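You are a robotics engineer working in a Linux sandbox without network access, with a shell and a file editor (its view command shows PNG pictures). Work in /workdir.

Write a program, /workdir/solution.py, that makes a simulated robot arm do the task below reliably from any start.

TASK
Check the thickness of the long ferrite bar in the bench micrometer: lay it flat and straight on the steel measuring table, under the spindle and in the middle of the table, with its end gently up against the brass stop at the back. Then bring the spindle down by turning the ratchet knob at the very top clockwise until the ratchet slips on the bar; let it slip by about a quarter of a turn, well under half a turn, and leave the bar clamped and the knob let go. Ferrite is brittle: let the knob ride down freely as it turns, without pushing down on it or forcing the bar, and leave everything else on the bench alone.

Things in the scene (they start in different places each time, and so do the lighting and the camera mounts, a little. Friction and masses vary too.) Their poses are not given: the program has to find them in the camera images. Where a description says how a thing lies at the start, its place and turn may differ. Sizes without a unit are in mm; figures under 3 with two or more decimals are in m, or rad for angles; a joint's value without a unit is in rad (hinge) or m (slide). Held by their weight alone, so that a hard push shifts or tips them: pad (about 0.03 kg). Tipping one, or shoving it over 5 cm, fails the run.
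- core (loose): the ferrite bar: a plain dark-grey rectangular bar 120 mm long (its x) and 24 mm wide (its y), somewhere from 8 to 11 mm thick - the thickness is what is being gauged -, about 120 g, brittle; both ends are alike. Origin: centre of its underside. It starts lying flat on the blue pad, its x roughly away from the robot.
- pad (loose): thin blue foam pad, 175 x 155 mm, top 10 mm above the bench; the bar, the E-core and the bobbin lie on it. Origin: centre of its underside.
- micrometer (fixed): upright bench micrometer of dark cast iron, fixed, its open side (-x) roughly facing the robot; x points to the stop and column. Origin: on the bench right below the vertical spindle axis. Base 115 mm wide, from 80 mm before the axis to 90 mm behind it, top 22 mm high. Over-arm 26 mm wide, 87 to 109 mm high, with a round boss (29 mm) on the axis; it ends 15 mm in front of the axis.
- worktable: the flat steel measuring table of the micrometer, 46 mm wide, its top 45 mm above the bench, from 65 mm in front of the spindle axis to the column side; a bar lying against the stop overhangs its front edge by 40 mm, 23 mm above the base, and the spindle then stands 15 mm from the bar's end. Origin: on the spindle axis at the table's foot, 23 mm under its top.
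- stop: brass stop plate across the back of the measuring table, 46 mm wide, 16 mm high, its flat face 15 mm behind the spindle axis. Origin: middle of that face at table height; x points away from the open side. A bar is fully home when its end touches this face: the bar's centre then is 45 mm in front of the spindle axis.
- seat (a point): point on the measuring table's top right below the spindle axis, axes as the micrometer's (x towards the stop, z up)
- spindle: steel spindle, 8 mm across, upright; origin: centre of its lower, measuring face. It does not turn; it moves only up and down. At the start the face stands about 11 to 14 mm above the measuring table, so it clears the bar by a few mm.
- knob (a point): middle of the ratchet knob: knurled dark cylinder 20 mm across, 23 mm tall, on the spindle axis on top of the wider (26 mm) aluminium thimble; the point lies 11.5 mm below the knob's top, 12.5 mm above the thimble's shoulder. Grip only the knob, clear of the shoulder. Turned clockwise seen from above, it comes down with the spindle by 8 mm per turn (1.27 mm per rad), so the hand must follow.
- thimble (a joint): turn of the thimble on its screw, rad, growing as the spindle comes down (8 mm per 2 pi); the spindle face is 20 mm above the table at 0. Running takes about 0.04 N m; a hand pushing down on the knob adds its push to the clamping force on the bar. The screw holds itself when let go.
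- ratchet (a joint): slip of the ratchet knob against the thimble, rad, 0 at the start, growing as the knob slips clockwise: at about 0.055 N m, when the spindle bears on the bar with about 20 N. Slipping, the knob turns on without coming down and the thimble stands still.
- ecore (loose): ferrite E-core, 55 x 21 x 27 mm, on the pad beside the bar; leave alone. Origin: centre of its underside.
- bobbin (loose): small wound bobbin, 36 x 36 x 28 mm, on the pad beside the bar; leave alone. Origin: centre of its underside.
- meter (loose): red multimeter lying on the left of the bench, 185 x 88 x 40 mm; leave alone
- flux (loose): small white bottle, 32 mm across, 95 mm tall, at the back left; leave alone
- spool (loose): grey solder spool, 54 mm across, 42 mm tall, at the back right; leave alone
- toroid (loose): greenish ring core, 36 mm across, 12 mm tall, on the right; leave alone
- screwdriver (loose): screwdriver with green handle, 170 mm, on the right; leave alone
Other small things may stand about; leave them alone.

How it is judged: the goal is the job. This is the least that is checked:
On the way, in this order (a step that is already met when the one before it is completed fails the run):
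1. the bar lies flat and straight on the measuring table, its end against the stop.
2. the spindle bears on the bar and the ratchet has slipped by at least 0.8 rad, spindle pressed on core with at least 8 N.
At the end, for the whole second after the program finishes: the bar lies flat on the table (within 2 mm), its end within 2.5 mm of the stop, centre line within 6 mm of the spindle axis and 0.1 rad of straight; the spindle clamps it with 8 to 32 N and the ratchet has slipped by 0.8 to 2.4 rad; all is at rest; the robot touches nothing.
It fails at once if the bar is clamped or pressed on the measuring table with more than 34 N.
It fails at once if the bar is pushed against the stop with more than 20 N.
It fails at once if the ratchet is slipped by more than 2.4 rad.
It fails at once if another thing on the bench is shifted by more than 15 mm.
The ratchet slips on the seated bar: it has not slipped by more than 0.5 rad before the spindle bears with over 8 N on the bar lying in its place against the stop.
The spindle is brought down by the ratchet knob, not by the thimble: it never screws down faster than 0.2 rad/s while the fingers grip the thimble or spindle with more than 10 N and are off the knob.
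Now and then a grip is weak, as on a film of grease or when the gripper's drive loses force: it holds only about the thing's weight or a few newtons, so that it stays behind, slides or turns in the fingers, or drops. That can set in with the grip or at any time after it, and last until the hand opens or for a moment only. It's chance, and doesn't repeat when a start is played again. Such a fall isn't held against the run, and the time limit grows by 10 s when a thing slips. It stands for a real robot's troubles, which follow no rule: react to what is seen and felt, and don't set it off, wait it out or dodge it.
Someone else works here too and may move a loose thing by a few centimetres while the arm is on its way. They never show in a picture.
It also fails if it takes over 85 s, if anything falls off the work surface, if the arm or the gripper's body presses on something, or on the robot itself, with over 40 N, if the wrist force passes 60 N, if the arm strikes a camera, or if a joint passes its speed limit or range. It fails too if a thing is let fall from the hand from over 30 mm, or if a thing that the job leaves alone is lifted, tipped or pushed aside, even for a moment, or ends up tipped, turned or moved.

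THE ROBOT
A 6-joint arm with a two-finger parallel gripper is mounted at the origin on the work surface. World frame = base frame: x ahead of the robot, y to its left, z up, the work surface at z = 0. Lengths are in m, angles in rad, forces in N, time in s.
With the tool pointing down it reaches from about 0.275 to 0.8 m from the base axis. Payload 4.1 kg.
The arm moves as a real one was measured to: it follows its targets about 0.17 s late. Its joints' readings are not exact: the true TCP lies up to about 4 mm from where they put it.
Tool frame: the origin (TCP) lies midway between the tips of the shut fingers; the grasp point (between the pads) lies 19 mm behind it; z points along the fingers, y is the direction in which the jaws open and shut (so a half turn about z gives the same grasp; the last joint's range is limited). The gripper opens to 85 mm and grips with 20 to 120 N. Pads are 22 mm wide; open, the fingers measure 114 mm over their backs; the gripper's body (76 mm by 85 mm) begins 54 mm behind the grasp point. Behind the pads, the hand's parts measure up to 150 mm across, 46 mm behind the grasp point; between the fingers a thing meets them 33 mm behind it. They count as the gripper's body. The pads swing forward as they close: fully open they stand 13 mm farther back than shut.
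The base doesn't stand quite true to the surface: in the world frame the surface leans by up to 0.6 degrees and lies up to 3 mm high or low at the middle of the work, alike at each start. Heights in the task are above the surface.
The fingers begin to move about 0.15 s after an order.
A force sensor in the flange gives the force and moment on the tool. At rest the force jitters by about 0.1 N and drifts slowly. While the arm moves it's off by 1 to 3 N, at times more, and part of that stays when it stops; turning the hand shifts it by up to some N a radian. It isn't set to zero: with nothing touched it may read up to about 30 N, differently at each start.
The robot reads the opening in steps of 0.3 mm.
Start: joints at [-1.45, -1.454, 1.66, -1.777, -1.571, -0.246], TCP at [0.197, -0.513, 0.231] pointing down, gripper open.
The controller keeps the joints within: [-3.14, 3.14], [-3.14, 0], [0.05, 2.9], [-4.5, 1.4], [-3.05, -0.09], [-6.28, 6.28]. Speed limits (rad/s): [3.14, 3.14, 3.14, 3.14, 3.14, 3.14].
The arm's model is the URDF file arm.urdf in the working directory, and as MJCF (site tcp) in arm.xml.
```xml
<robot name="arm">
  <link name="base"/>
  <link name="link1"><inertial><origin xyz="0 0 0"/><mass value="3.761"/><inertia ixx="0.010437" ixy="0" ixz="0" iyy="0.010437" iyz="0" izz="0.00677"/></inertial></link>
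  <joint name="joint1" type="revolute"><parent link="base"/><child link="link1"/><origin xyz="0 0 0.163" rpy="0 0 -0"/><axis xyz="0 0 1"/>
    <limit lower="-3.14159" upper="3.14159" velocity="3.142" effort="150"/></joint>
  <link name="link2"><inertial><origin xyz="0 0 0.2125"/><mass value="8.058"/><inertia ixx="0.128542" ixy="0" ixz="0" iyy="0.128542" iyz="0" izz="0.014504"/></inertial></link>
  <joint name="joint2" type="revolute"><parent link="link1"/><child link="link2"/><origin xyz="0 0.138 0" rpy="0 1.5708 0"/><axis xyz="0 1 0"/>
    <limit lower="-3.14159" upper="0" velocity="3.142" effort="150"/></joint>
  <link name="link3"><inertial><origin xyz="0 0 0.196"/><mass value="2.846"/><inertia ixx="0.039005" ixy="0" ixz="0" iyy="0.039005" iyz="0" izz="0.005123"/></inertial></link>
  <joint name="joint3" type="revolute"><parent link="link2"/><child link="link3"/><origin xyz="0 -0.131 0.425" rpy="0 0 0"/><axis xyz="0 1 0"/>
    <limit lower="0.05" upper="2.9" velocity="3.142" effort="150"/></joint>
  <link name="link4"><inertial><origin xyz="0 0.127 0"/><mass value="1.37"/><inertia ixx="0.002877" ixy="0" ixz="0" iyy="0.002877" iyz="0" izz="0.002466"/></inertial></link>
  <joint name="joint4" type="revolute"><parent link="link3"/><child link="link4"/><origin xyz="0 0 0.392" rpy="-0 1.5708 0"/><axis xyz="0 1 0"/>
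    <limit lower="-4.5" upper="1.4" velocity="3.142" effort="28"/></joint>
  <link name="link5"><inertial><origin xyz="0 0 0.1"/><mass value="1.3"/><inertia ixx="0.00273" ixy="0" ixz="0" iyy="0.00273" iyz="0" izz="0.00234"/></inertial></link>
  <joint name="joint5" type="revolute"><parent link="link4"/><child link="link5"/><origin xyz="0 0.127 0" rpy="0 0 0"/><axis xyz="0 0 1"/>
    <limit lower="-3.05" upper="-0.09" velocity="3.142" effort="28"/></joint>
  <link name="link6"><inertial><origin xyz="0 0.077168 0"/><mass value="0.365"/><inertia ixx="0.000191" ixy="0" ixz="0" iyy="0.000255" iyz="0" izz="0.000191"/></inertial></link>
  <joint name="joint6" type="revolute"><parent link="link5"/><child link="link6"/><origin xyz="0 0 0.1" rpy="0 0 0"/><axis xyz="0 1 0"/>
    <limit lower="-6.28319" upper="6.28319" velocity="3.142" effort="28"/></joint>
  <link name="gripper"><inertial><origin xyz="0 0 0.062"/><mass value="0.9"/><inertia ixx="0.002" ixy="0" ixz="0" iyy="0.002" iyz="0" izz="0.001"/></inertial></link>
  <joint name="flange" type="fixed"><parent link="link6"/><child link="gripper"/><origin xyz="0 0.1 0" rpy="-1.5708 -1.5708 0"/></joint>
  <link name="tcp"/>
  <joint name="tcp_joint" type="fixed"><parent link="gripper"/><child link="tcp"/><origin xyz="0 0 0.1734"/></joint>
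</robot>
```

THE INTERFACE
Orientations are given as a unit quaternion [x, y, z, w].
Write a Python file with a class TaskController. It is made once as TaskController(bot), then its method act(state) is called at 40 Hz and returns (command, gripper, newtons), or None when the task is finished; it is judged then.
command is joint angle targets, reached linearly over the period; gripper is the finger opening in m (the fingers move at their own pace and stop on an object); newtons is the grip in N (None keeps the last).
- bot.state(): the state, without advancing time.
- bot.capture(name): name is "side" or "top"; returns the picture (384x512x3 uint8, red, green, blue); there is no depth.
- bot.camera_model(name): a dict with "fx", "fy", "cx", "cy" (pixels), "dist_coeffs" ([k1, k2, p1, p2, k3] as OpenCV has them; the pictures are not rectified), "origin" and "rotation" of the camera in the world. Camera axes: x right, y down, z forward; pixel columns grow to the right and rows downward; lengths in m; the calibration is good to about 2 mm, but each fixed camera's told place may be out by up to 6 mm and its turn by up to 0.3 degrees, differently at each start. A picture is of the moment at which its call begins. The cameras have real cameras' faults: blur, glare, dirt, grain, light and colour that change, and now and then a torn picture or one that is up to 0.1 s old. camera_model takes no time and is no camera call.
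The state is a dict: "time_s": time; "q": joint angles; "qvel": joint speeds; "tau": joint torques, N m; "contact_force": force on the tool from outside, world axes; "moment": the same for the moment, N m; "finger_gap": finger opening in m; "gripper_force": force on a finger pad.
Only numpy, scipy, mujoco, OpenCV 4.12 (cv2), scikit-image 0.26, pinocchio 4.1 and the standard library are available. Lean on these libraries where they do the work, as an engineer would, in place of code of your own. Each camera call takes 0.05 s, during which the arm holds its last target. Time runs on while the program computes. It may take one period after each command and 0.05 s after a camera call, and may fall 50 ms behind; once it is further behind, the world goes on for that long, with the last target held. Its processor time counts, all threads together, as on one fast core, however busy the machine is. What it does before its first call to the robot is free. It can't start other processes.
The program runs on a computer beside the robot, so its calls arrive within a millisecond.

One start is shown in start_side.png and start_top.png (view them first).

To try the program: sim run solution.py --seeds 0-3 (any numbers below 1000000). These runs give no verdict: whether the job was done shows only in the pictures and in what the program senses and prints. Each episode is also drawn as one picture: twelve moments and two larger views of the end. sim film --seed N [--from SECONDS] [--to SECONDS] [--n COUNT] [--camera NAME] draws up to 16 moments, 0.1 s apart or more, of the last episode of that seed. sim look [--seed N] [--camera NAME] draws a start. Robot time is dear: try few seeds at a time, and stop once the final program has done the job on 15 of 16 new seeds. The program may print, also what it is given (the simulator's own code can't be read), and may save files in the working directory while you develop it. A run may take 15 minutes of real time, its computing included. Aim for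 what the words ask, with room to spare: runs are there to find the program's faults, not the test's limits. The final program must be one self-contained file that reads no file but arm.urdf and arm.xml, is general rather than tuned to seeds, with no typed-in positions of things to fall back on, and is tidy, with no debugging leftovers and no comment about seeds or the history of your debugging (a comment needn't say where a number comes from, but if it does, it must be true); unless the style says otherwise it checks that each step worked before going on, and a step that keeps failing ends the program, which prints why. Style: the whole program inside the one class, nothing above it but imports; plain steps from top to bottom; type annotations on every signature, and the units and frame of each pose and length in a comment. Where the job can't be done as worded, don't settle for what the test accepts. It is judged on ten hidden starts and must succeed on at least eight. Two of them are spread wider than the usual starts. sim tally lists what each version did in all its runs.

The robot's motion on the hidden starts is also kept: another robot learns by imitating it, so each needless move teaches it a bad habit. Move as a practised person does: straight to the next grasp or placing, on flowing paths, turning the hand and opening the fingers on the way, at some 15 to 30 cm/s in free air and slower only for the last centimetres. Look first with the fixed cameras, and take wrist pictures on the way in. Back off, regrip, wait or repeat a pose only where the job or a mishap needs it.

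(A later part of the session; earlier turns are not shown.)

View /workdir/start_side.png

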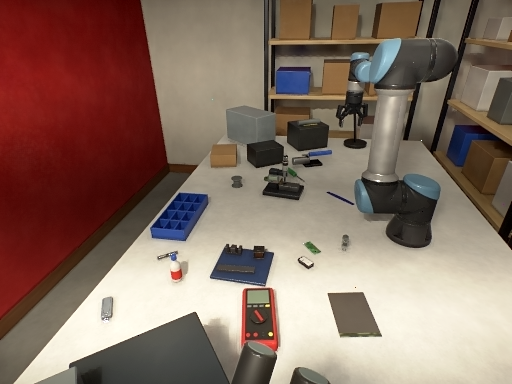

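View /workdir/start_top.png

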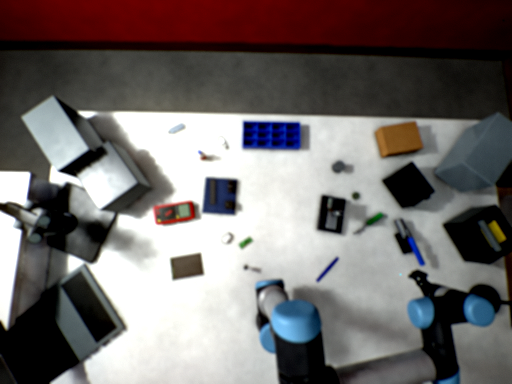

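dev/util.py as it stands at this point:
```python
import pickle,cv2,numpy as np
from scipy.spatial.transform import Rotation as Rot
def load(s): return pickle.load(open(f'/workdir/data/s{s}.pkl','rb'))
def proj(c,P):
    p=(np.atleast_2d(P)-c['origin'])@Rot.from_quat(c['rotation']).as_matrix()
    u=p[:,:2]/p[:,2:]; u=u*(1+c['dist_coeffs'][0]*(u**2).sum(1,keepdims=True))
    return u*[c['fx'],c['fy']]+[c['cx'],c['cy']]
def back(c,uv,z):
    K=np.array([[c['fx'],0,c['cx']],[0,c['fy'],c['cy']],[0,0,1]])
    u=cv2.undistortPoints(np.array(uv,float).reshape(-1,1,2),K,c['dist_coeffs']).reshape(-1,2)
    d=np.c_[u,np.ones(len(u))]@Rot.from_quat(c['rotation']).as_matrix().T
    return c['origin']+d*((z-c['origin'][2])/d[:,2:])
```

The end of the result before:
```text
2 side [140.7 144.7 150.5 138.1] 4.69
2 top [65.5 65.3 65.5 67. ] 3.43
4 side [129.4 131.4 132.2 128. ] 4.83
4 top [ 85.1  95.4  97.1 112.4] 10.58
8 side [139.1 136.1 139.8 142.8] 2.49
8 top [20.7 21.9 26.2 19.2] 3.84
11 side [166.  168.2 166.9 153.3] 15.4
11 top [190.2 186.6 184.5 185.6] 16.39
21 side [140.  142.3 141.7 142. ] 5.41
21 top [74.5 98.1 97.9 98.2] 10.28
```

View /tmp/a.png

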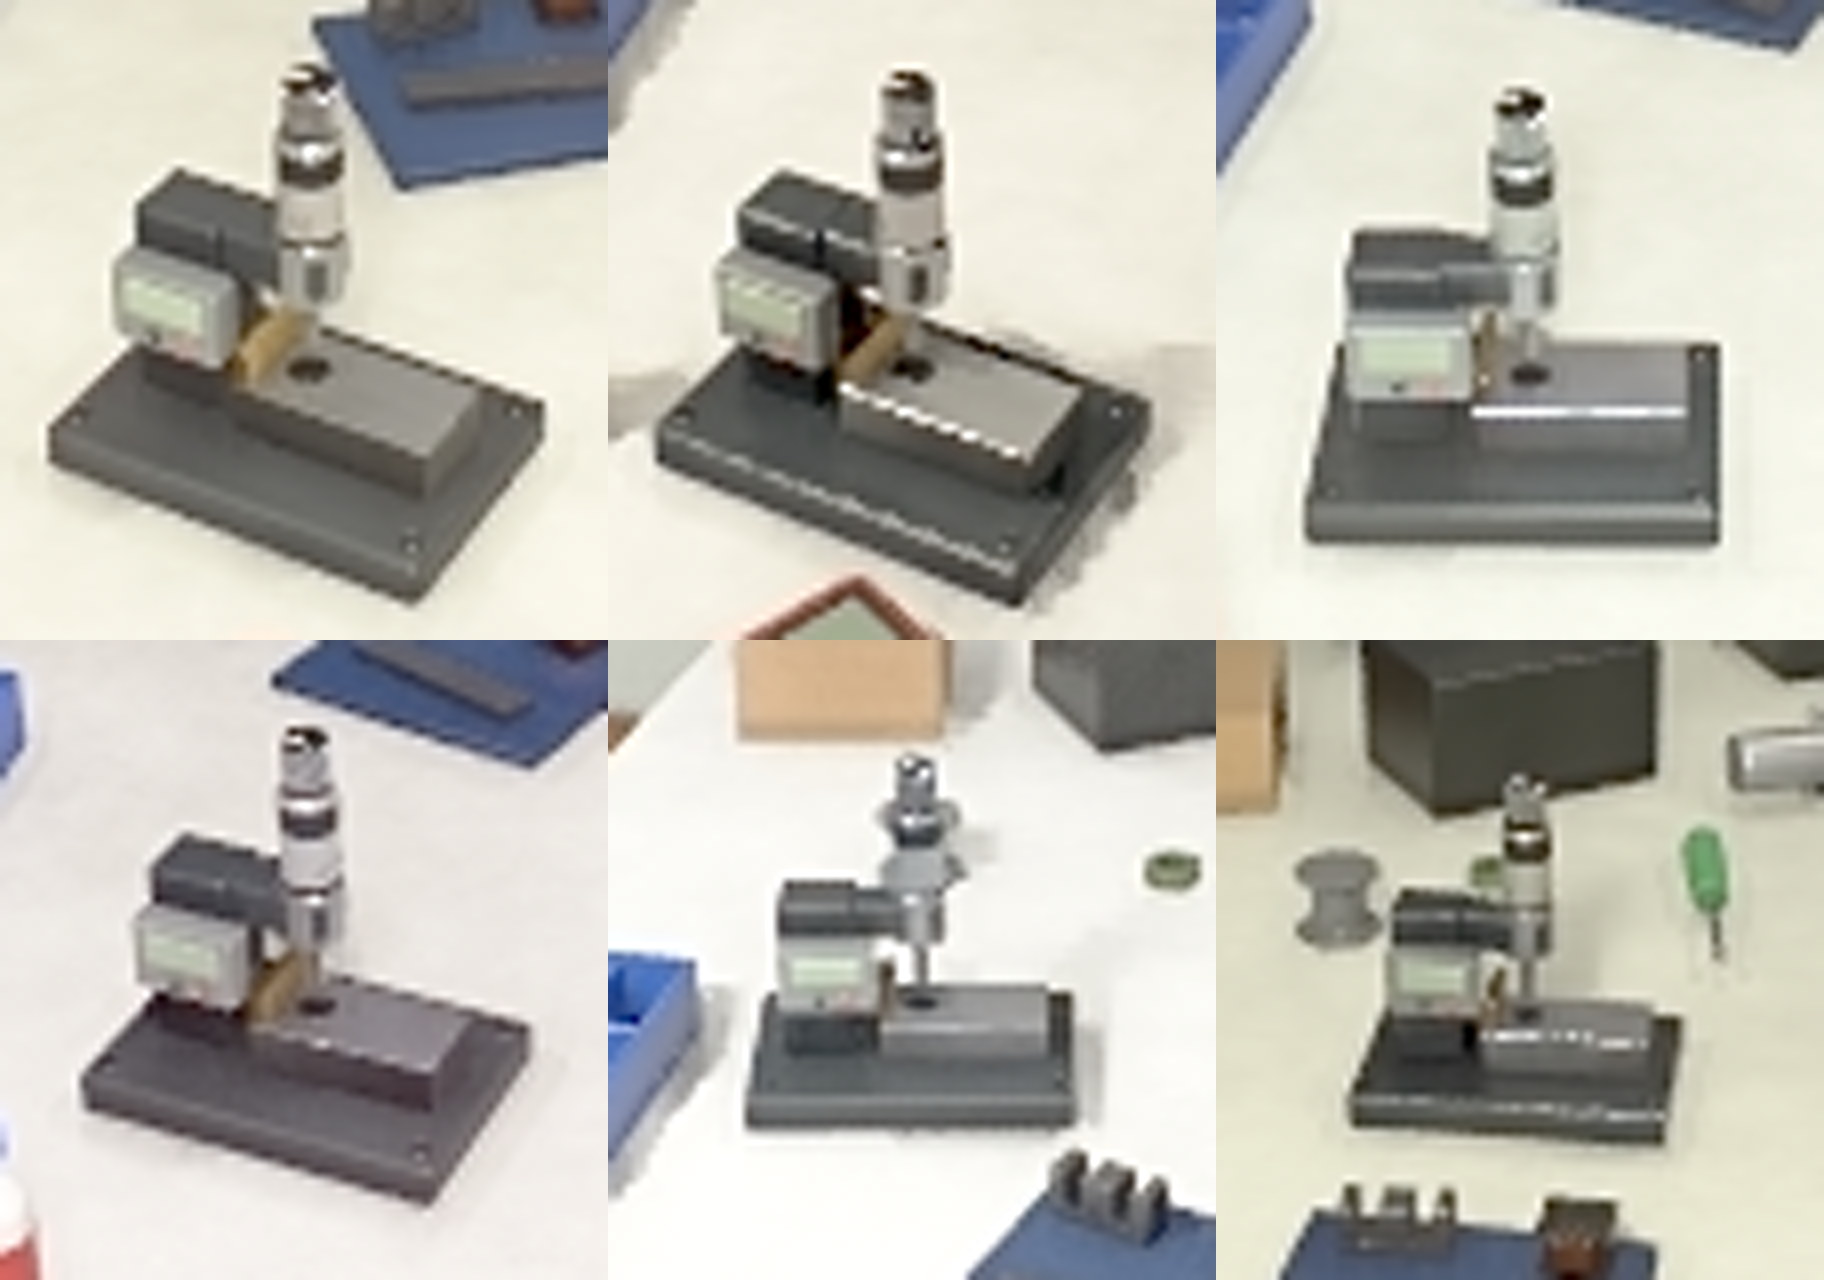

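```bash
cd /workdir; cat > dev/coarse.py <<'E'
import sys; sys.path.insert(0,'/workdir/dev')
from util import *
import time
C=0.004
gx=np.arange(0.2,0.9,C); gy=np.arange(-0.55,0.55,C)
G=np.stack(np.meshgrid(gx,gy,indexing='ij'),-1)
def photo(frames):
    F=np.array(frames,np.float32); m=F[:,::4,::4].mean((1,2),keepdims=True)
    return np.median(F*(m.mean(0)/m),0)
def bmap(c,im,z):
    uv=proj(c,np.c_[G.reshape(-1,2),np.full(G.size//2,z)]).astype(np.float32).reshape(G.shape)
    return cv2.remap(im,uv,None,cv2.INTER_LINEAR,borderMode=cv2.BORDER_REPLICATE)
def feats(m):
    bench=cv2.blur(cv2.morphologyEx(cv2.blur(m,(5,5)),cv2.MORPH_CLOSE,np.ones((55,55),np.uint8)),(15,15))
    r=m/(bench+1)
    dark=np.clip((1-r[...,:2].mean(-1))/0.6,0,1)
    blue=(r[...,2]-r[...,:2].mean(-1))
    red=r[...,0]-r[...,1:].mean(-1)
    return dark,blue,red
def rect(L,W,yaw,n=40):
    a=np.arange(-n,n+1)*C; X,Y=np.meshgrid(a,a,indexing='ij')
    u=X*np.cos(yaw)+Y*np.sin(yaw); v=-X*np.sin(yaw)+Y*np.cos(yaw)
    return np.maximum(abs(u)-L/2,abs(v)-W/2)
if __name__=='__main__':
    T=[]
    for s in (0,2,4,8,11,15):
        d=load(s); row=[]
        for n in('top','side'):
            m=bmap(d['cam'][n],photo(d['img'][n]),.012); dk,b,r=feats(m)
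            row+= [m[...,::-1],np.dstack([dk*255]*3),np.dstack([b*1000+60]*3)]
        T.append(np.hstack([x[::-1,::-1] for x in row]))
    cv2.imwrite('/tmp/a.png',np.vstack(T).clip(0,255).astype(np.uint8))
E
python dev/coarse.py
```

View /tmp/a.png

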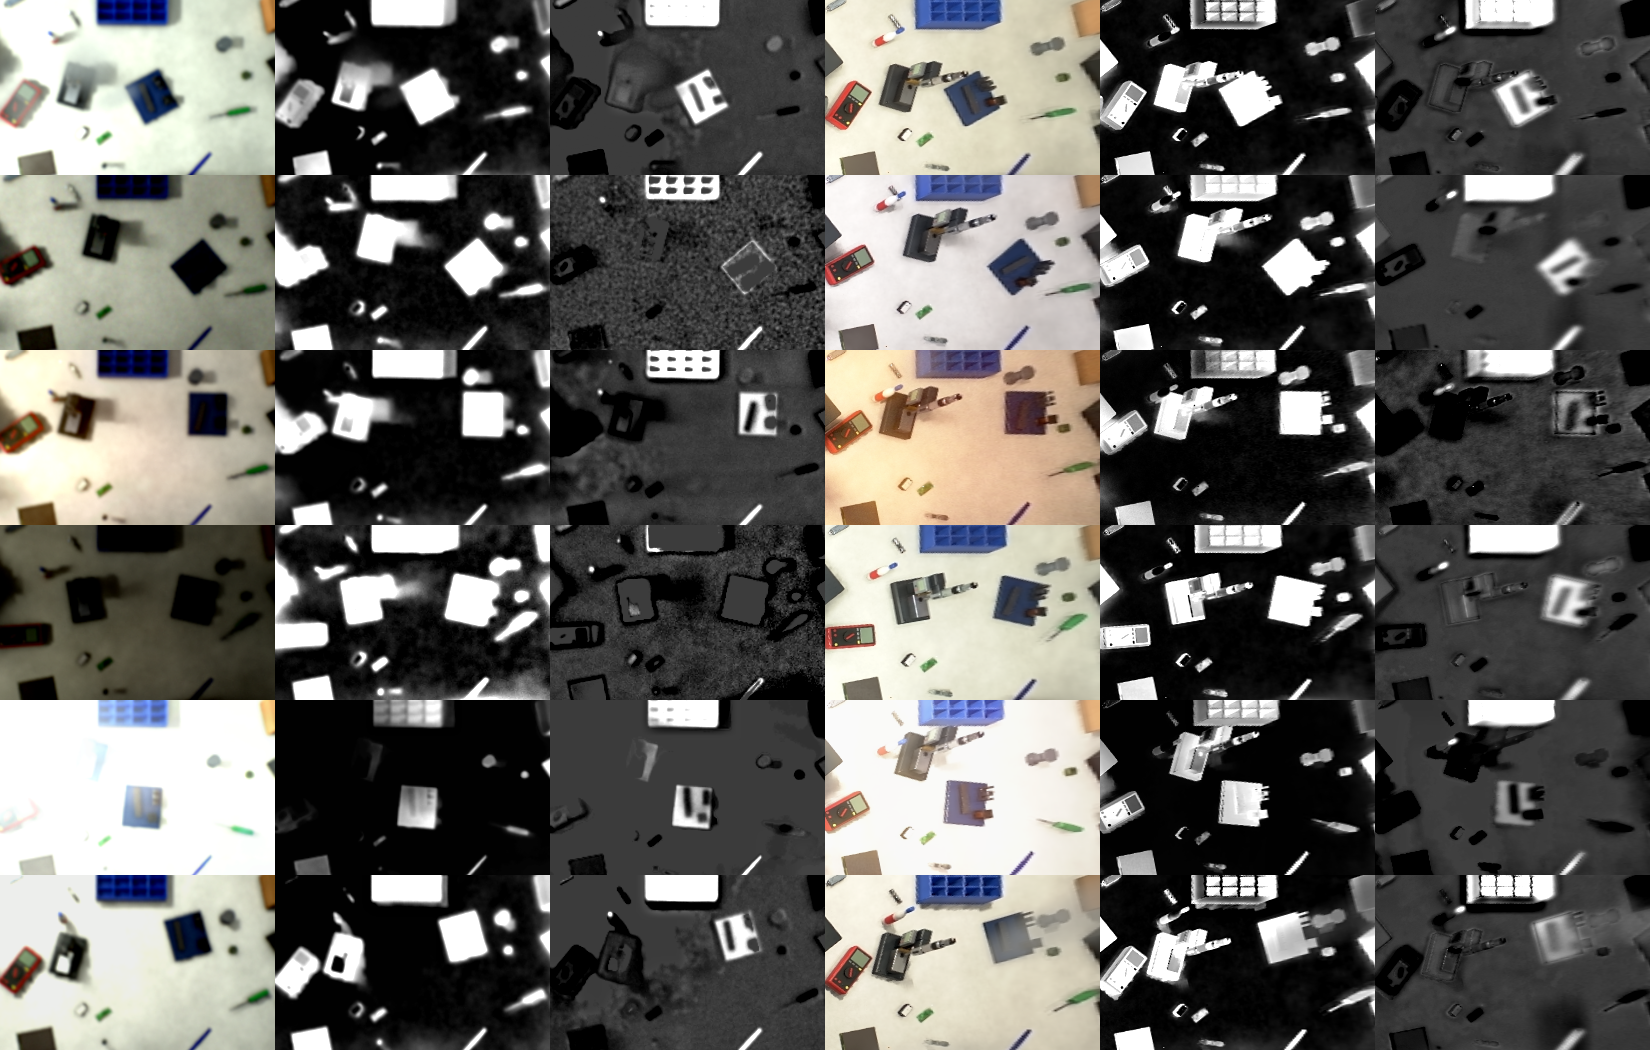

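```bash
cd /workdir; cat > dev/vis.py <<'E'
import sys; sys.path.insert(0,'/workdir/dev')
from util import *
from coarse import *
import time
cv2.setNumThreads(1)
def search(chan, L, W, yaws, band=0.014, ok=None):
    edge,fill=chan
    best=(-9,None)
    for yaw in yaws:
        d=rect(L,W,yaw,32); ins=(d<0)&(d>-band); out=(d>0)&(d<band)
        k=(ins/ins.sum()-out/out.sum()).astype(np.float32); f=((d<0)/(d<0).sum()).astype(np.float32)
        sc=cv2.filter2D(edge,-1,k)+cv2.filter2D(fill,-1,f)
        if ok is not None: sc=np.where(ok,sc,-9)
        i=np.unravel_index(sc.argmax(),sc.shape)
        if sc[i]>best[0]: best=(sc[i],np.r_[G[i],yaw])
    return best
def R2(a): return np.array([[np.cos(a),-np.sin(a),0],[np.sin(a),np.cos(a),0],[0,0,1]])
# boxes x0 x1 y0 y1 z0 z1 (mm), painted in order
MIC=np.array([[-80,90,-57.5,57.5,0,22],[-65,22,-23,23,22,45],[-6,6,-6,6,44.9,45],[15,21,-23,23,45,61],[34,74,-18,18,22,109],[-3.6,3.6,-3.6,3.6,57,87],[12,34,-13,13,87,109],
 [-13,13,-13,13,87,109],[-12,12,-12,12,109,140],[-12,12,-12,12,140,158],[-9,9,-9,9,158,182],[24,76,18,34,55,92]])*1e-3
ROUND=[2,5,7,8,9,10]
PAD=np.array([[-87.5,87.5,-77.5,77.5,0,10]])*1e-3
def faces(c,boxes,pose,rnd=()):
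    """list of (3,4,2) quads in pixels"""
    Rm=R2(pose[2]); o=np.r_[pose[:2],pose[3] if len(pose)>3 else 0]
    eye=(c['origin']-o)@Rm
    Q=[]
    for i,b in enumerate(boxes):
        e=eye; Rb=Rm
        if i in rnd:
            a=np.arctan2(eye[1],eye[0])+0.01; e=eye@R2(a); Rb=Rm@R2(a)
        x0,x1,y0,y1,z0,z1=b
        x=x1 if e[0]>(x0+x1)/2 else x0; y=y1 if e[1]>(y0+y1)/2 else y0
        q=np.array([[[x,y0,z0],[x,y1,z0],[x,y1,z1],[x,y0,z1]],[[x0,y,z0],[x1,y,z0],[x1,y,z1],[x0,y,z1]],[[x0,y0,z1],[x1,y0,z1],[x1,y1,z1],[x0,y1,z1]]])
        Q.append(q@Rb.T+o)
    Q=np.array(Q)
    return proj(c,Q.reshape(-1,3)).reshape(-1,3,4,2)
def overlay(im,Q,Z=8,pad=8):
    lo=np.floor(Q.reshape(-1,2).mean(0)).astype(int)-[38,40]
    cr=im[lo[1]:lo[1]+80,lo[0]:lo[0]+76,::-1]; cr=(255*(cr/max(cr.max(),1))**.7).astype(np.uint8)
    cr=cv2.resize(cr,None,fx=Z,fy=Z,interpolation=cv2.INTER_CUBIC)
    for q in Q.reshape(-1,4,2): cv2.polylines(cr,[np.int32(((q-lo+.5)*Z-.5)*16)],True,(0,0,255),1,cv2.LINE_AA,4)
    return cr
def coarse(d,ims):
    F=[feats(bmap(d['cam'][n],ims[n],.012)) for n in('top','side')]
    dark,blue,red=[np.mean([f[i] for f in F],0) for i in range(3)]
    r=np.hypot(G[...,0],G[...,1]); ok=(r>.33)&(r<.8)
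    sp,pad=search((dark,2*np.clip(blue,-.1,.1)),.175,.155,np.arange(-1.0,1.01,.1),ok=ok)
    far=np.linalg.norm(G-pad[:2],axis=-1)>.12
    sm,mic=search((dark,-3*np.clip(blue,0,1)-3*np.clip(red,0,1)),.17,.115,np.arange(-.8,.81,.1),ok=ok&far)
    near=np.linalg.norm(G-pad[:2],axis=-1)<.075
    sb,bar=search((-blue,-blue*0),.12,.024,np.arange(-1.,1.01,.07),ok=near)
    return pad,mic,bar,(sp,sm,sb)
if __name__=='__main__':
    out={}
    for s in range(24):
        d=load(s); t=time.time(); ims={n:photo(d['img'][n]) for n in d['img']}; t1=time.time()
        pad,mic,bar,sc=coarse(d,ims); out[s]=(pad,mic,bar)
        print(s,pad.round(3),mic.round(3),bar.round(3),((bar-pad)@R2(pad[2])).round(3),np.round(sc,2),round(t1-t,2),round(time.time()-t1,2))
    pickle.dump(out,open('/tmp/coarse.pkl','wb'))
E
OMP_NUM_THREADS=1 python dev/vis.py
```

```text
0 [ 0.512 -0.058  0.5  ] [ 0.548  0.246 -0.2  ] [ 0.504 -0.038  0.4  ] [ 0.003  0.021 -0.1  ] [0.63 0.37 0.11] 0.08 0.31
1 [0.652 0.122 0.1  ] [ 0.616 -0.09   0.3  ] [ 0.66   0.146 -0.09 ] [ 0.01   0.023 -0.19 ] [0.69 0.4  0.1 ] 0.06 0.31
2 [ 0.528 -0.234  0.7  ] [ 0.644  0.15  -0.2  ] [ 0.54  -0.214 -1.   ] [ 0.022  0.008 -1.7  ] [0.47 0.36 0.05] 0.06 0.3
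3 [ 0.656  0.122 -0.3  ] [ 0.476 -0.126  0.1  ] [ 0.66   0.142 -0.58 ] [-0.002  0.02  -0.28 ] [0.69 0.37 0.14] 0.07 0.29
4 [ 0.644 -0.282 -0.   ] [ 0.36  -0.494  0.3  ] [ 0.636 -0.254 -0.23 ] [-0.008  0.028 -0.23 ] [0.6  0.1  0.08] 0.06 0.32
5 [ 0.496  0.294 -0.4  ] [ 0.2    0.386 -0.   ] [ 0.52   0.318 -0.3  ] [0.013 0.031 0.1  ] [0.82 0.33 0.12] 0.06 0.31
6 [ 0.556 -0.09  -0.1  ] [ 0.488  0.21  -0.1  ] [ 0.552 -0.066 -0.23 ] [-0.006  0.023 -0.13 ] [0.62 0.26 0.09] 0.05 0.3
7 [0.616 0.198 0.5  ] [ 0.548 -0.106 -0.1  ] [0.6   0.222 0.75 ] [-0.003  0.029  0.25 ] [0.64 0.3  0.12] 0.06 0.31
8 [ 0.596 -0.218 -0.2  ] [0.592 0.218 0.2  ] [ 0.596 -0.198 -0.44 ] [-0.004  0.02  -0.24 ] [0.6  0.44 0.03] 0.06 0.3
9 [ 0.64   0.098 -0.   ] [ 0.672 -0.098  0.2  ] [ 0.652  0.118 -0.09 ] [ 0.012  0.02  -0.09 ] [0.67 0.45 0.11] 0.06 0.31
10 [ 0.552 -0.158 -0.   ] [ 0.564  0.21  -0.2  ] [ 0.556 -0.118 -0.09 ] [ 0.004  0.04  -0.09 ] [0.72 0.41 0.1 ] 0.06 0.31
11 [ 0.48  -0.018 -0.   ] [ 0.668  0.178 -0.3  ] [ 0.488 -0.002  0.05 ] [0.008 0.016 0.05 ] [0.51 0.11 0.09] 0.05 0.3
12 [0.592 0.214 0.1  ] [ 0.2   0.39 -0.  ] [0.6   0.238 0.05 ] [ 0.01   0.023 -0.05 ] [0.73 0.34 0.13] 0.06 0.3
13 [ 0.584  0.142 -0.4  ] [ 0.2    0.386 -0.   ] [ 0.612  0.162 -0.23 ] [0.018 0.029 0.17 ] [0.69 0.32 0.08] 0.07 0.3
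14 [ 0.508  0.102 -0.3  ] [ 0.668 -0.078  0.2  ] [ 0.52   0.122 -0.16 ] [0.006 0.023 0.14 ] [0.75 0.38 0.1 ] 0.05 0.29
15 [ 0.652 -0.202  0.3  ] [ 0.568  0.282 -0.3  ] [ 0.648 -0.17   0.19 ] [ 0.006  0.032 -0.11 ] [0.63 0.36 0.08] 0.06 0.29
16 [0.576 0.058 0.5  ] [ 0.66  -0.194 -0.1  ] [0.572 0.078 0.47 ] [ 0.006  0.019 -0.03 ] [0.69 0.27 0.1 ] 0.06 0.3
17 [ 0.588 -0.154  0.3  ] [ 0.616  0.234 -0.1  ] [ 0.588 -0.142  0.26 ] [ 0.004  0.011 -0.04 ] [0.74 0.38 0.09] 0.06 0.31
18 [ 0.48  0.07 -0.4 ] [ 0.584 -0.226 -0.2  ] [ 0.492  0.098 -0.16 ] [0.   0.03 0.24] [0.7  0.47 0.14] 0.06 0.31
19 [0.5   0.098 0.2  ] [ 0.584 -0.138 -0.2  ] [0.484 0.134 0.12 ] [-0.009  0.038 -0.08 ] [0.72 0.35 0.1 ] 0.06 0.31
20 [ 0.54  0.05 -0.  ] [ 0.2    0.382 -0.   ] [0.54  0.082 0.26 ] [-0.     0.032  0.26 ] [0.71 0.38 0.11] 0.06 0.31
21 [ 0.612 -0.238 -0.3  ] [ 0.636  0.138 -0.1  ] [ 0.644 -0.226 -0.3  ] [0.027 0.021 0.   ] [0.52 0.37 0.08] 0.06 0.3
22 [0.584 0.086 0.3  ] [ 0.2    0.386 -0.   ] [0.592 0.102 0.19 ] [ 0.012  0.013 -0.11 ] [0.69 0.35 0.11] 0.05 0.31
23 [ 0.56  -0.238 -0.4  ] [ 0.572  0.146 -0.2  ] [ 0.58 -0.21 -0.58] [ 0.008  0.034 -0.18 ] [0.61 0.31 0.12] 0.06 0.29
```

```bash
cd /workdir; cat > dev/fit.py <<'E'
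from vis import *
def cover(Q,px,sig):
    """Q (n,3,4,2) -> W (3n+1,N), last = background"""
    Q=Q.astype(np.float32)
    E=np.roll(Q,-1,2)-Q; n=np.stack([-E[...,1],E[...,0]],-1); n/=np.linalg.norm(n,axis=-1,keepdims=True)+1e-9
    n*=np.sign((n[:,:,0]*(Q[:,:,2]-Q[:,:,0])).sum(-1))[...,None,None]*np.float32(0.85/sig)
    L=np.concatenate([n,-(n*Q).sum(-1,keepdims=True)],-1)
    T=np.tanh(L.reshape(-1,3)@px).reshape(*Q.shape[:3],-1)
    Wf=np.maximum(T[:,:,0]+T[:,:,2],0)*np.maximum(T[:,:,1]+T[:,:,3],0)*.25
    tot=Wf.sum(1); Wf/=np.maximum(tot,1)[:,None]; free=1-np.minimum(tot,1)
    vis=np.cumprod(free[::-1],0)[::-1]
    Wf[:-1]*=vis[1:,None]
    return Wf.reshape(-1,px.shape[1]),vis[0]
def fit(c,im,model,p,steps,sig,iters=6,margin=4,prior=None,dbg=False,cell=14):
    """model(p)->Q ; last param is log sigma"""
    p=np.r_[p,np.log(sig)]; steps=np.r_[steps,.05]; p0=p.copy()
    prior=np.r_[np.full(len(p)-1,1e3) if prior is None else prior,.3]
    for it in range(iters):
        if it%3==0:
            Q=model(p[:-1]); m=np.zeros(im.shape[:2],np.uint8)
            for q in Q.reshape(-1,4,2): cv2.fillConvexPoly(m,np.int32(q.round()),1)
            m=cv2.dilate(m,cv2.getStructuringElement(cv2.MORPH_ELLIPSE,(2*margin+1,)*2))
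            v,u=np.nonzero(m); px=np.array([u,v,np.ones_like(u)],np.float32); Y=im[v,u]
            hu=np.maximum(1-abs(u-np.arange(u.min(),u.max()+cell,cell)[:,None])/cell,0); hv=np.maximum(1-abs(v-np.arange(v.min(),v.max()+cell,cell)[:,None])/cell,0)
            H=(hu[:,None]*hv[None]).reshape(-1,len(u)).astype(np.float32); H=H[H.sum(1)>2]
            lin=np.array([u-u.mean(),v-v.mean()],np.float32)/30
            w=np.ones(len(u),np.float32)
        W,bg=cover(model(p[:-1]),px,np.exp(p[-1]))
        A=np.vstack([W,bg[None],.3*H*bg,lin*(1-bg)]).astype(float)
        for k in range(2):
            Aw=A*w; N=np.linalg.inv(Aw@A.T+1e-2*np.eye(len(A))); col=N@(Aw@Y); r=Y-A.T@col
            e2=(r**2).sum(1); s2=np.median(e2)+1; w=1/(1+e2/(6*s2))
        Aw=A*w; N=np.linalg.inv(Aw@A.T+1e-2*np.eye(len(A)))
        nf=len(W); bgc=col[nf]+.3*H.T@col[nf+1:-2]-lin.T@col[-2:]
        J=[]
        for k in range(len(p)):
            q=p.copy(); q[k]+=steps[k]; W2,bg2=cover(model(q[:-1]),px,np.exp(q[-1]))
            j=((W2-W).T@col[:nf]+(bg2-bg)[:,None]*bgc)/steps[k]
            J.append(j-A.T@(N@(Aw@j)))
        J=np.array(J); Jw=(J*w[:,None]).reshape(len(p),-1); Hs=Jw@J.reshape(len(p),-1).T/(s2*4)
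        dp=np.linalg.solve(Hs+np.diag(prior**-2),Jw@r.ravel()/(s2*4)+(p0-p)/prior**2)
        p=p+1.3*dp/max(1,abs(dp/steps).max()/15)
    cov=np.linalg.inv(Hs+np.diag(prior**-2))
    if dbg:
        S=im.copy(); S[v,u]=A.T@col
        return p,cov,S
    return p,cov,1-e2.mean()/Y.var(0).sum()
SIG={'top':1.1,'side':.55}
if __name__=='__main__':
    co=pickle.load(open('/tmp/coarse.pkl','rb')); T=[]
    for s in (0,15,8,23,14,18):
        d=load(s); row=[]
        for n in('side','top'):
            c=d['cam'][n]; im=photo(d['img'][n]); t=time.time()
            mod=lambda p:faces(c,MIC,p,ROUND)
            p,cov,S=fit(c,im,mod,co[s][1]+np.r_[.005*np.cos(co[s][1][2]),0,0]*-1,[3e-4,3e-4,4e-3],SIG[n],dbg=True,iters=9)
            print(s,n,p.round(4),np.exp(p[-1]).round(2),np.sqrt(np.diag(cov)).round(4),round(time.time()-t,2))
            row+=[overlay(im,mod(p[:3]),Z=6),overlay(S.clip(0,255),mod(p[:3]),Z=6)]
        T.append(np.hstack(row))
    cv2.imwrite('/tmp/a.png',np.vstack(T[:3])); cv2.imwrite('/tmp/b.png',np.vstack(T[3:]))
E
OMP_NUM_THREADS=1 python dev/fit.py
```

View /tmp/a.png

```text
0 side [ 0.5408  0.2478 -0.2806 -0.6859] 0.5 [0.0001 0.0001 0.0021 0.0392] 0.12
0 top [ 0.5493  0.2431 -0.2712  0.4306] 1.54 [0.0002 0.0002 0.0027 0.0234] 0.05
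15 side [ 0.5653  0.2781 -0.2793 -0.2799] 0.76 [0.0001 0.0001 0.0025 0.0353] 0.1
15 top [ 0.5649  0.2763 -0.2982  0.4042] 1.5 [0.0003 0.0003 0.0033 0.0337] 0.05
8 side [ 0.5876  0.2082  0.1594 -0.6991] 0.5 [0.0001 0.0001 0.0021 0.0386] 0.1
8 top [ 0.5903  0.2125  0.1717 -0.1451] 0.86 [0.0002 0.0001 0.0018 0.0305] 0.05
23 side [ 0.5676  0.1516 -0.2205 -0.7383] 0.48 [0.0001 0.0001 0.0022 0.0418] 0.08
23 top [ 0.5653  0.1475 -0.2264  0.3817] 1.46 [0.0002 0.0002 0.0022 0.022 ] 0.05
14 side [ 0.6668 -0.0935  0.2324 -0.8399] 0.43 [0.0001 0.0002 0.0029 0.0543] 0.07
14 top [ 0.6568 -0.0906  0.2115  0.5549] 1.74 [0.0003 0.0002 0.0025 0.0272] 0.05
18 side [ 0.5792 -0.2108 -0.2237 -1.1141] 0.33 [0.0002 0.0002 0.0038 0.0782] 0.06
18 top [ 0.5771 -0.2199 -0.2342  0.4877] 1.63 [0.0002 0.0002 0.0023 0.0248] 0.06
```

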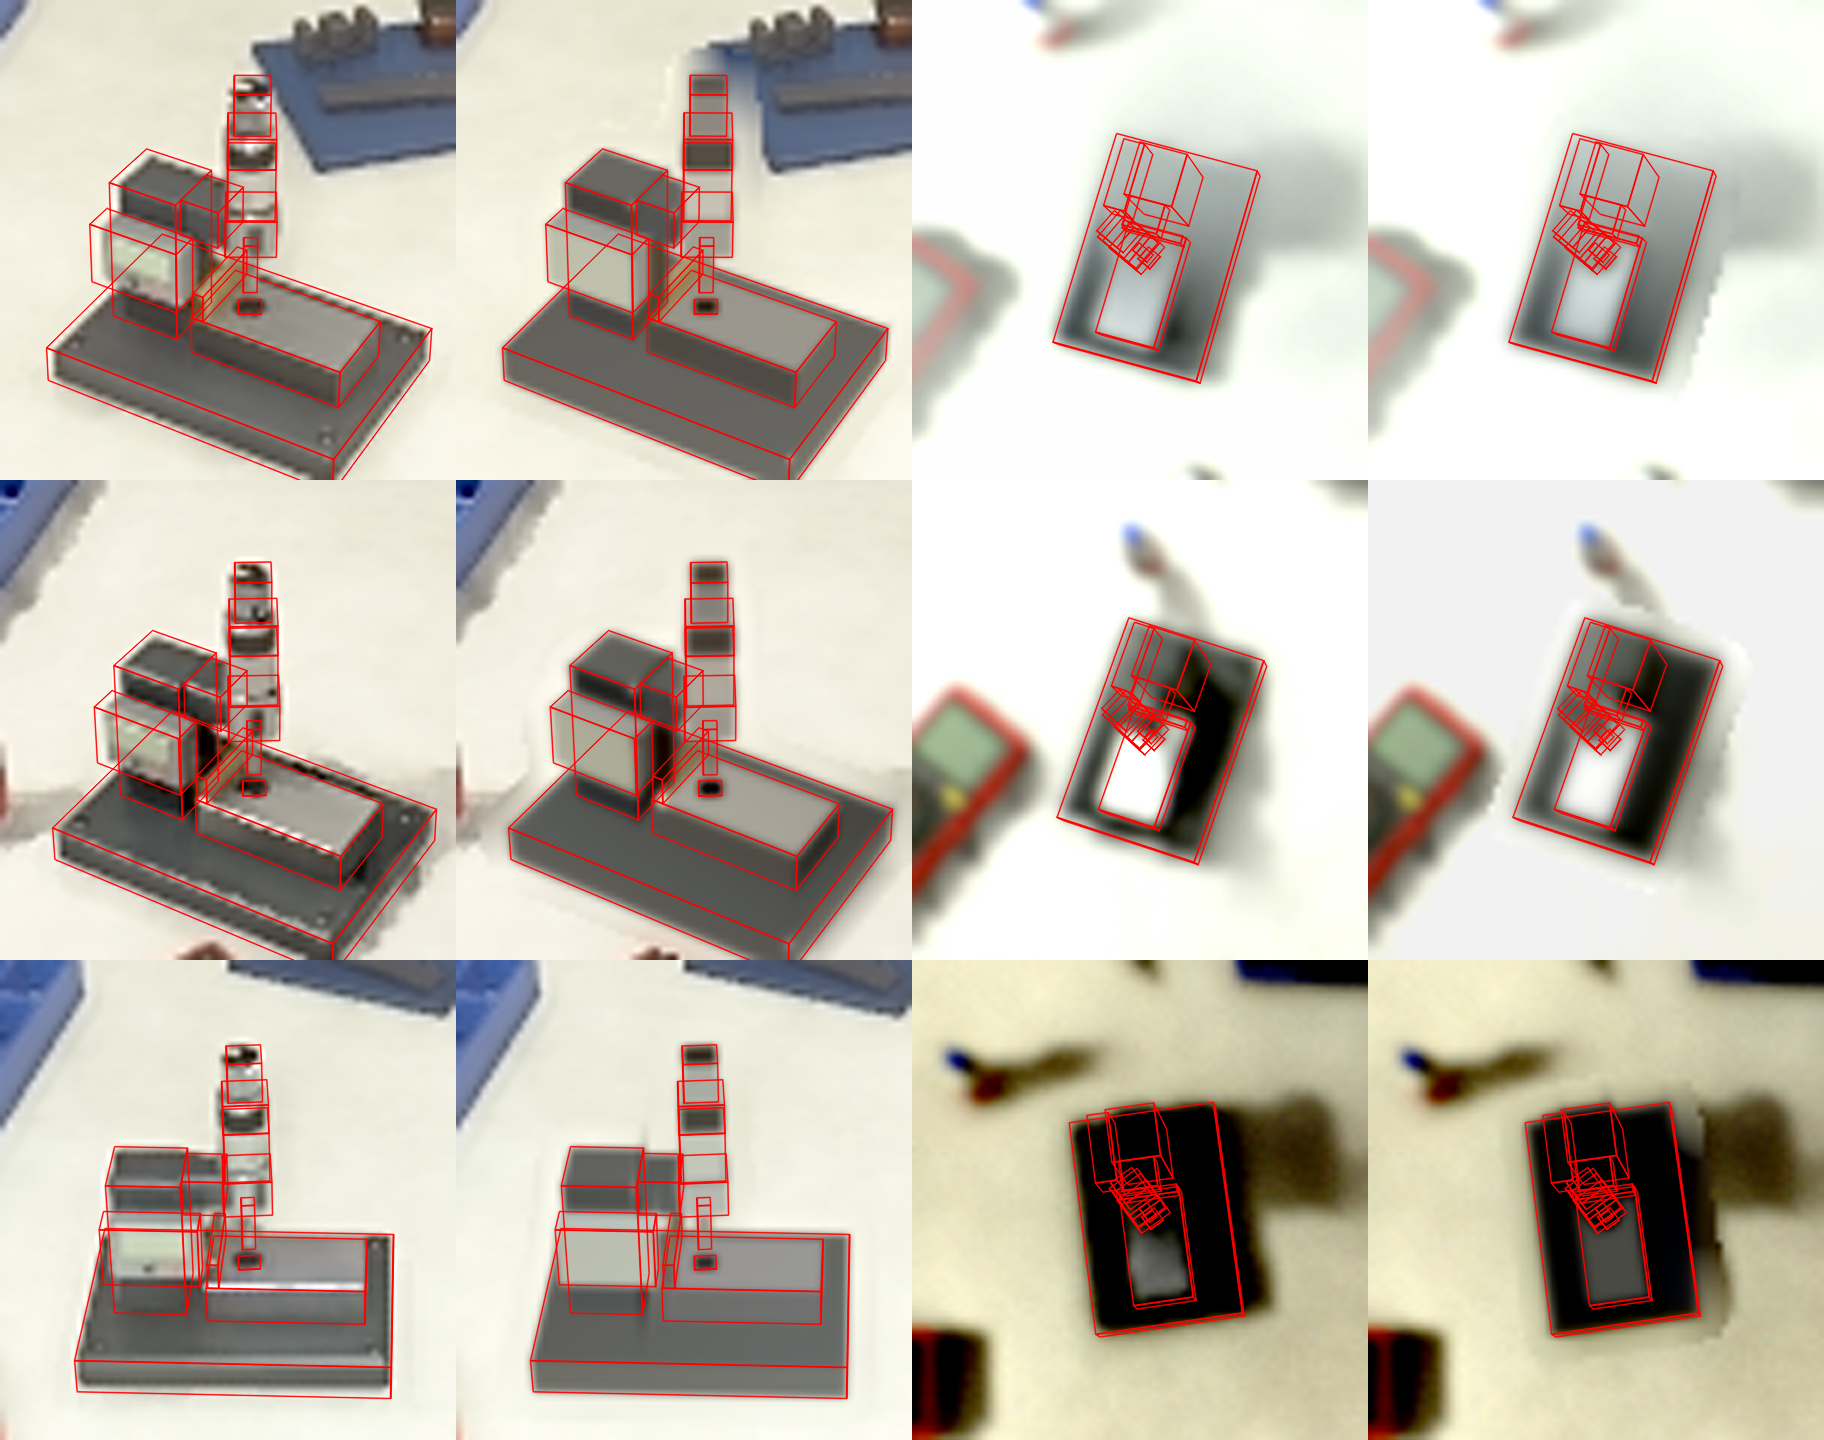

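```bash
cd /workdir; cat > dev/base.py <<'E'
import numpy as np, mujoco, pickle, time
from scipy.spatial.transform import Rotation as Rot
class Base:
    def __init__(self,bot):
        self.bot=bot; self.m=mujoco.MjModel.from_xml_path('arm.xml'); self.d=mujoco.MjData(self.m)
        self.s=bot.state(); self.q=np.array(self.s['q']); p,R=self.fk(self.q)
        self.x=np.r_[p,np.arctan2(R[1,0],R[0,0])]; self.gap=.085; self.N=40.; self.log=[]; self.tag=''; self.pics=[]
        self.gen=self.run()
    def fk(self,q):
        self.d.qpos[:]=q; mujoco.mj_kinematics(self.m,self.d); mujoco.mj_comPos(self.m,self.d)
        return self.d.site_xpos[0].copy(),self.d.site_xmat[0].reshape(3,3).copy()
    def ik(self,x):
        Rt=Rot.from_euler('ZX',[x[3],np.pi]).as_matrix(); J=np.zeros((6,6))
        for i in range(3):
            p,R=self.fk(self.q); mujoco.mj_jacSite(self.m,self.d,J[:3],J[3:],0)
            self.q=self.q+np.linalg.solve(J,np.r_[x[:3]-p,Rot.from_matrix(Rt@R.T).as_rotvec()])
    def act(self,s):
        self.s=s; self.p,R=self.fk(s['q']); self.F=np.array(s['contact_force']); self.M=np.array(s['moment'])
        self.log.append(dict(s,tag=self.tag,x=self.x.copy(),p=self.p,yaw=np.arctan2(R[1,0],R[0,0]),cg=self.gap))
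        if len(self.log)%20==0: self.dump()
        try: next(self.gen)
        except StopIteration: self.dump(); return None
        self.ik(self.x); return self.q.copy(),self.gap,self.N
    def dump(self): pickle.dump(self.log,open('/workdir/data/log.pkl','wb'))
    def snap(self):
        self.pics.append((self.tag,self.p,self.x.copy(),{n:self.bot.capture(n) for n in('side','top')})); pickle.dump(self.pics,open('/workdir/data/pics.pkl','wb'))
    def move(self,x,T):
        a=self.x.copy(); x=np.array(x,float); n=int(T*40)
        for i in range(1,n+1):
            u=i/n; self.x=a+(x-a)*(10*u**3-15*u**4+6*u**5); yield
    def wait(self,T):
        for i in range(int(T*40)): yield
    def touch(self,dirn,v,thr,maxd):
        F0=self.F.copy(); dirn=np.array(dirn,float)
        for i in range(int(maxd/v*40)):
            self.x[:3]+=dirn*v/40; yield
            if -(self.F-F0)@dirn>thr: break
        print(self.tag,'touch',self.p.round(4),self.x.round(4),(self.F-F0).round(2))
E
cat > dev/exp1.py <<'E'
import sys; sys.path.insert(0,'/workdir/dev')
from base import *
class TaskController(Base):
    def run(self):
        print(self.x)
        bar=np.array([.504,-.038,.42]); mic=np.array([.546,.245,-.275])
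        e=np.array([np.cos(bar[2]),np.sin(bar[2])]); g=bar[:2]-.04*e
        off=np.pi*np.round((self.x[3]-bar[2])/np.pi); print('off',off)
        self.tag='go'; self.gap=.05
        yield from self.move([*g,.10,bar[2]+off],2.5); self.snap()
        yield from self.move([*g,.03,bar[2]+off],.8); yield from self.wait(.6); self.snap()
        self.tag='pad'; yield from self.touch([0,0,-1],.01,3,.035)
        z=self.p[2]; self.x[2]=z+.005; self.tag='up'; yield from self.wait(.8)
        self.tag='close'
        for gp in np.arange(.05,.018,-.0005): self.gap=gp; yield
        self.gap=0.; yield from self.wait(.8); self.snap()
        self.tag='lift'; yield from self.move(self.x+[0,0,.065,0],.8); yield from self.wait(.6); self.snap()
        e=np.array([np.cos(mic[2]),np.sin(mic[2])]); g=mic[:2]-.115*e
        self.tag='carry'; yield from self.move([*(g-.04*e),self.x[2],mic[2]+off],1.8); yield from self.wait(.3); self.snap()
        yield from self.move([*g,z+.05,mic[2]+off],.8); yield from self.wait(.6); self.snap()
        self.tag='table'; yield from self.touch([0,0,-1],.005,2,.025); self.x[2]=self.p[2]+.0003
        self.tag='rest'; yield from self.wait(.8); self.snap()
        self.tag='slide'; yield from self.touch([*e,0],.01,5,.05); self.x[:3]=self.p
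        self.tag='rest2'; yield from self.wait(.8); self.snap()
        self.tag='open'; self.gap=.045; yield from self.wait(.8)
        self.tag='up2'; yield from self.move(self.x+[0,0,.165,0],1.2); self.gap=0; self.snap()
        yield from self.move([*mic[:2],.205,self.x[3]],1); yield from self.wait(.6); self.snap()
        self.tag='knobtop'; yield from self.touch([0,0,-1],.007,2,.04); zk=self.p[2]
        self.x[2]=zk+.005; self.gap=.045; yield from self.wait(1)
        self.tag='kdown'; yield from self.move([*mic[:2],zk-.016,self.x[3]],.7); yield from self.wait(.6); self.snap()
        self.N=20.; self.tag='kclose'; F0=self.F.copy()
        for gp in np.arange(.045,.012,-.0005):
            self.gap=gp; yield
            self.x[:2]+=(self.F-F0)[:2]*.0006/40
        self.tag='khold'
        for i in range(40):
            yield
            self.x[:3]+=(self.F-F0)*.0004/40
        self.tag='turn'; self.snap()
        for i in range(int(4.0/.5*40)):
            self.x[3]-=.5/40; self.x[2]-=.00127*.5/40*(i<2.4/.5*40); self.x[:3]+=(self.F-F0)*.0004/40; yield
        self.tag='end'; yield from self.wait(.6); self.gap=.045; yield from self.wait(1); self.snap()
E
sim run dev/exp1.py --seeds 0
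```

```text
seed 0: ran (45.96 s, 0.06 s of it while the program computed)
  peaks (forces smoothed over 0.04 s; joint_speed as a share of its limit): {'wrist_N': 16.91, 'joint_speed': 0.63}
  printed:
    [ 0.19723803 -0.5133845   0.23129432 -1.20395633]
    off -3.141592653589793
    pad touch [ 0.4675 -0.0543  0.0046] [ 0.4675 -0.0543  0.003  -2.7216] [-1.99  0.69  7.84]
    table touch [0.4353 0.2762 0.0465] [ 0.4353  0.2762  0.0457 -3.4166] [0.12 0.3  2.18]
    slide touch [0.4635 0.2683 0.0466] [ 0.4654  0.2677  0.0468 -3.4166] [-6.86  2.13  3.46]
    knobtop touch [0.5461 0.245  0.1786] [ 0.546   0.245   0.1773 -3.4166] [0.01 0.35 4.06]
seed 0 drawn, picture: /workdir/pics/film_27_0.png
1 run
```

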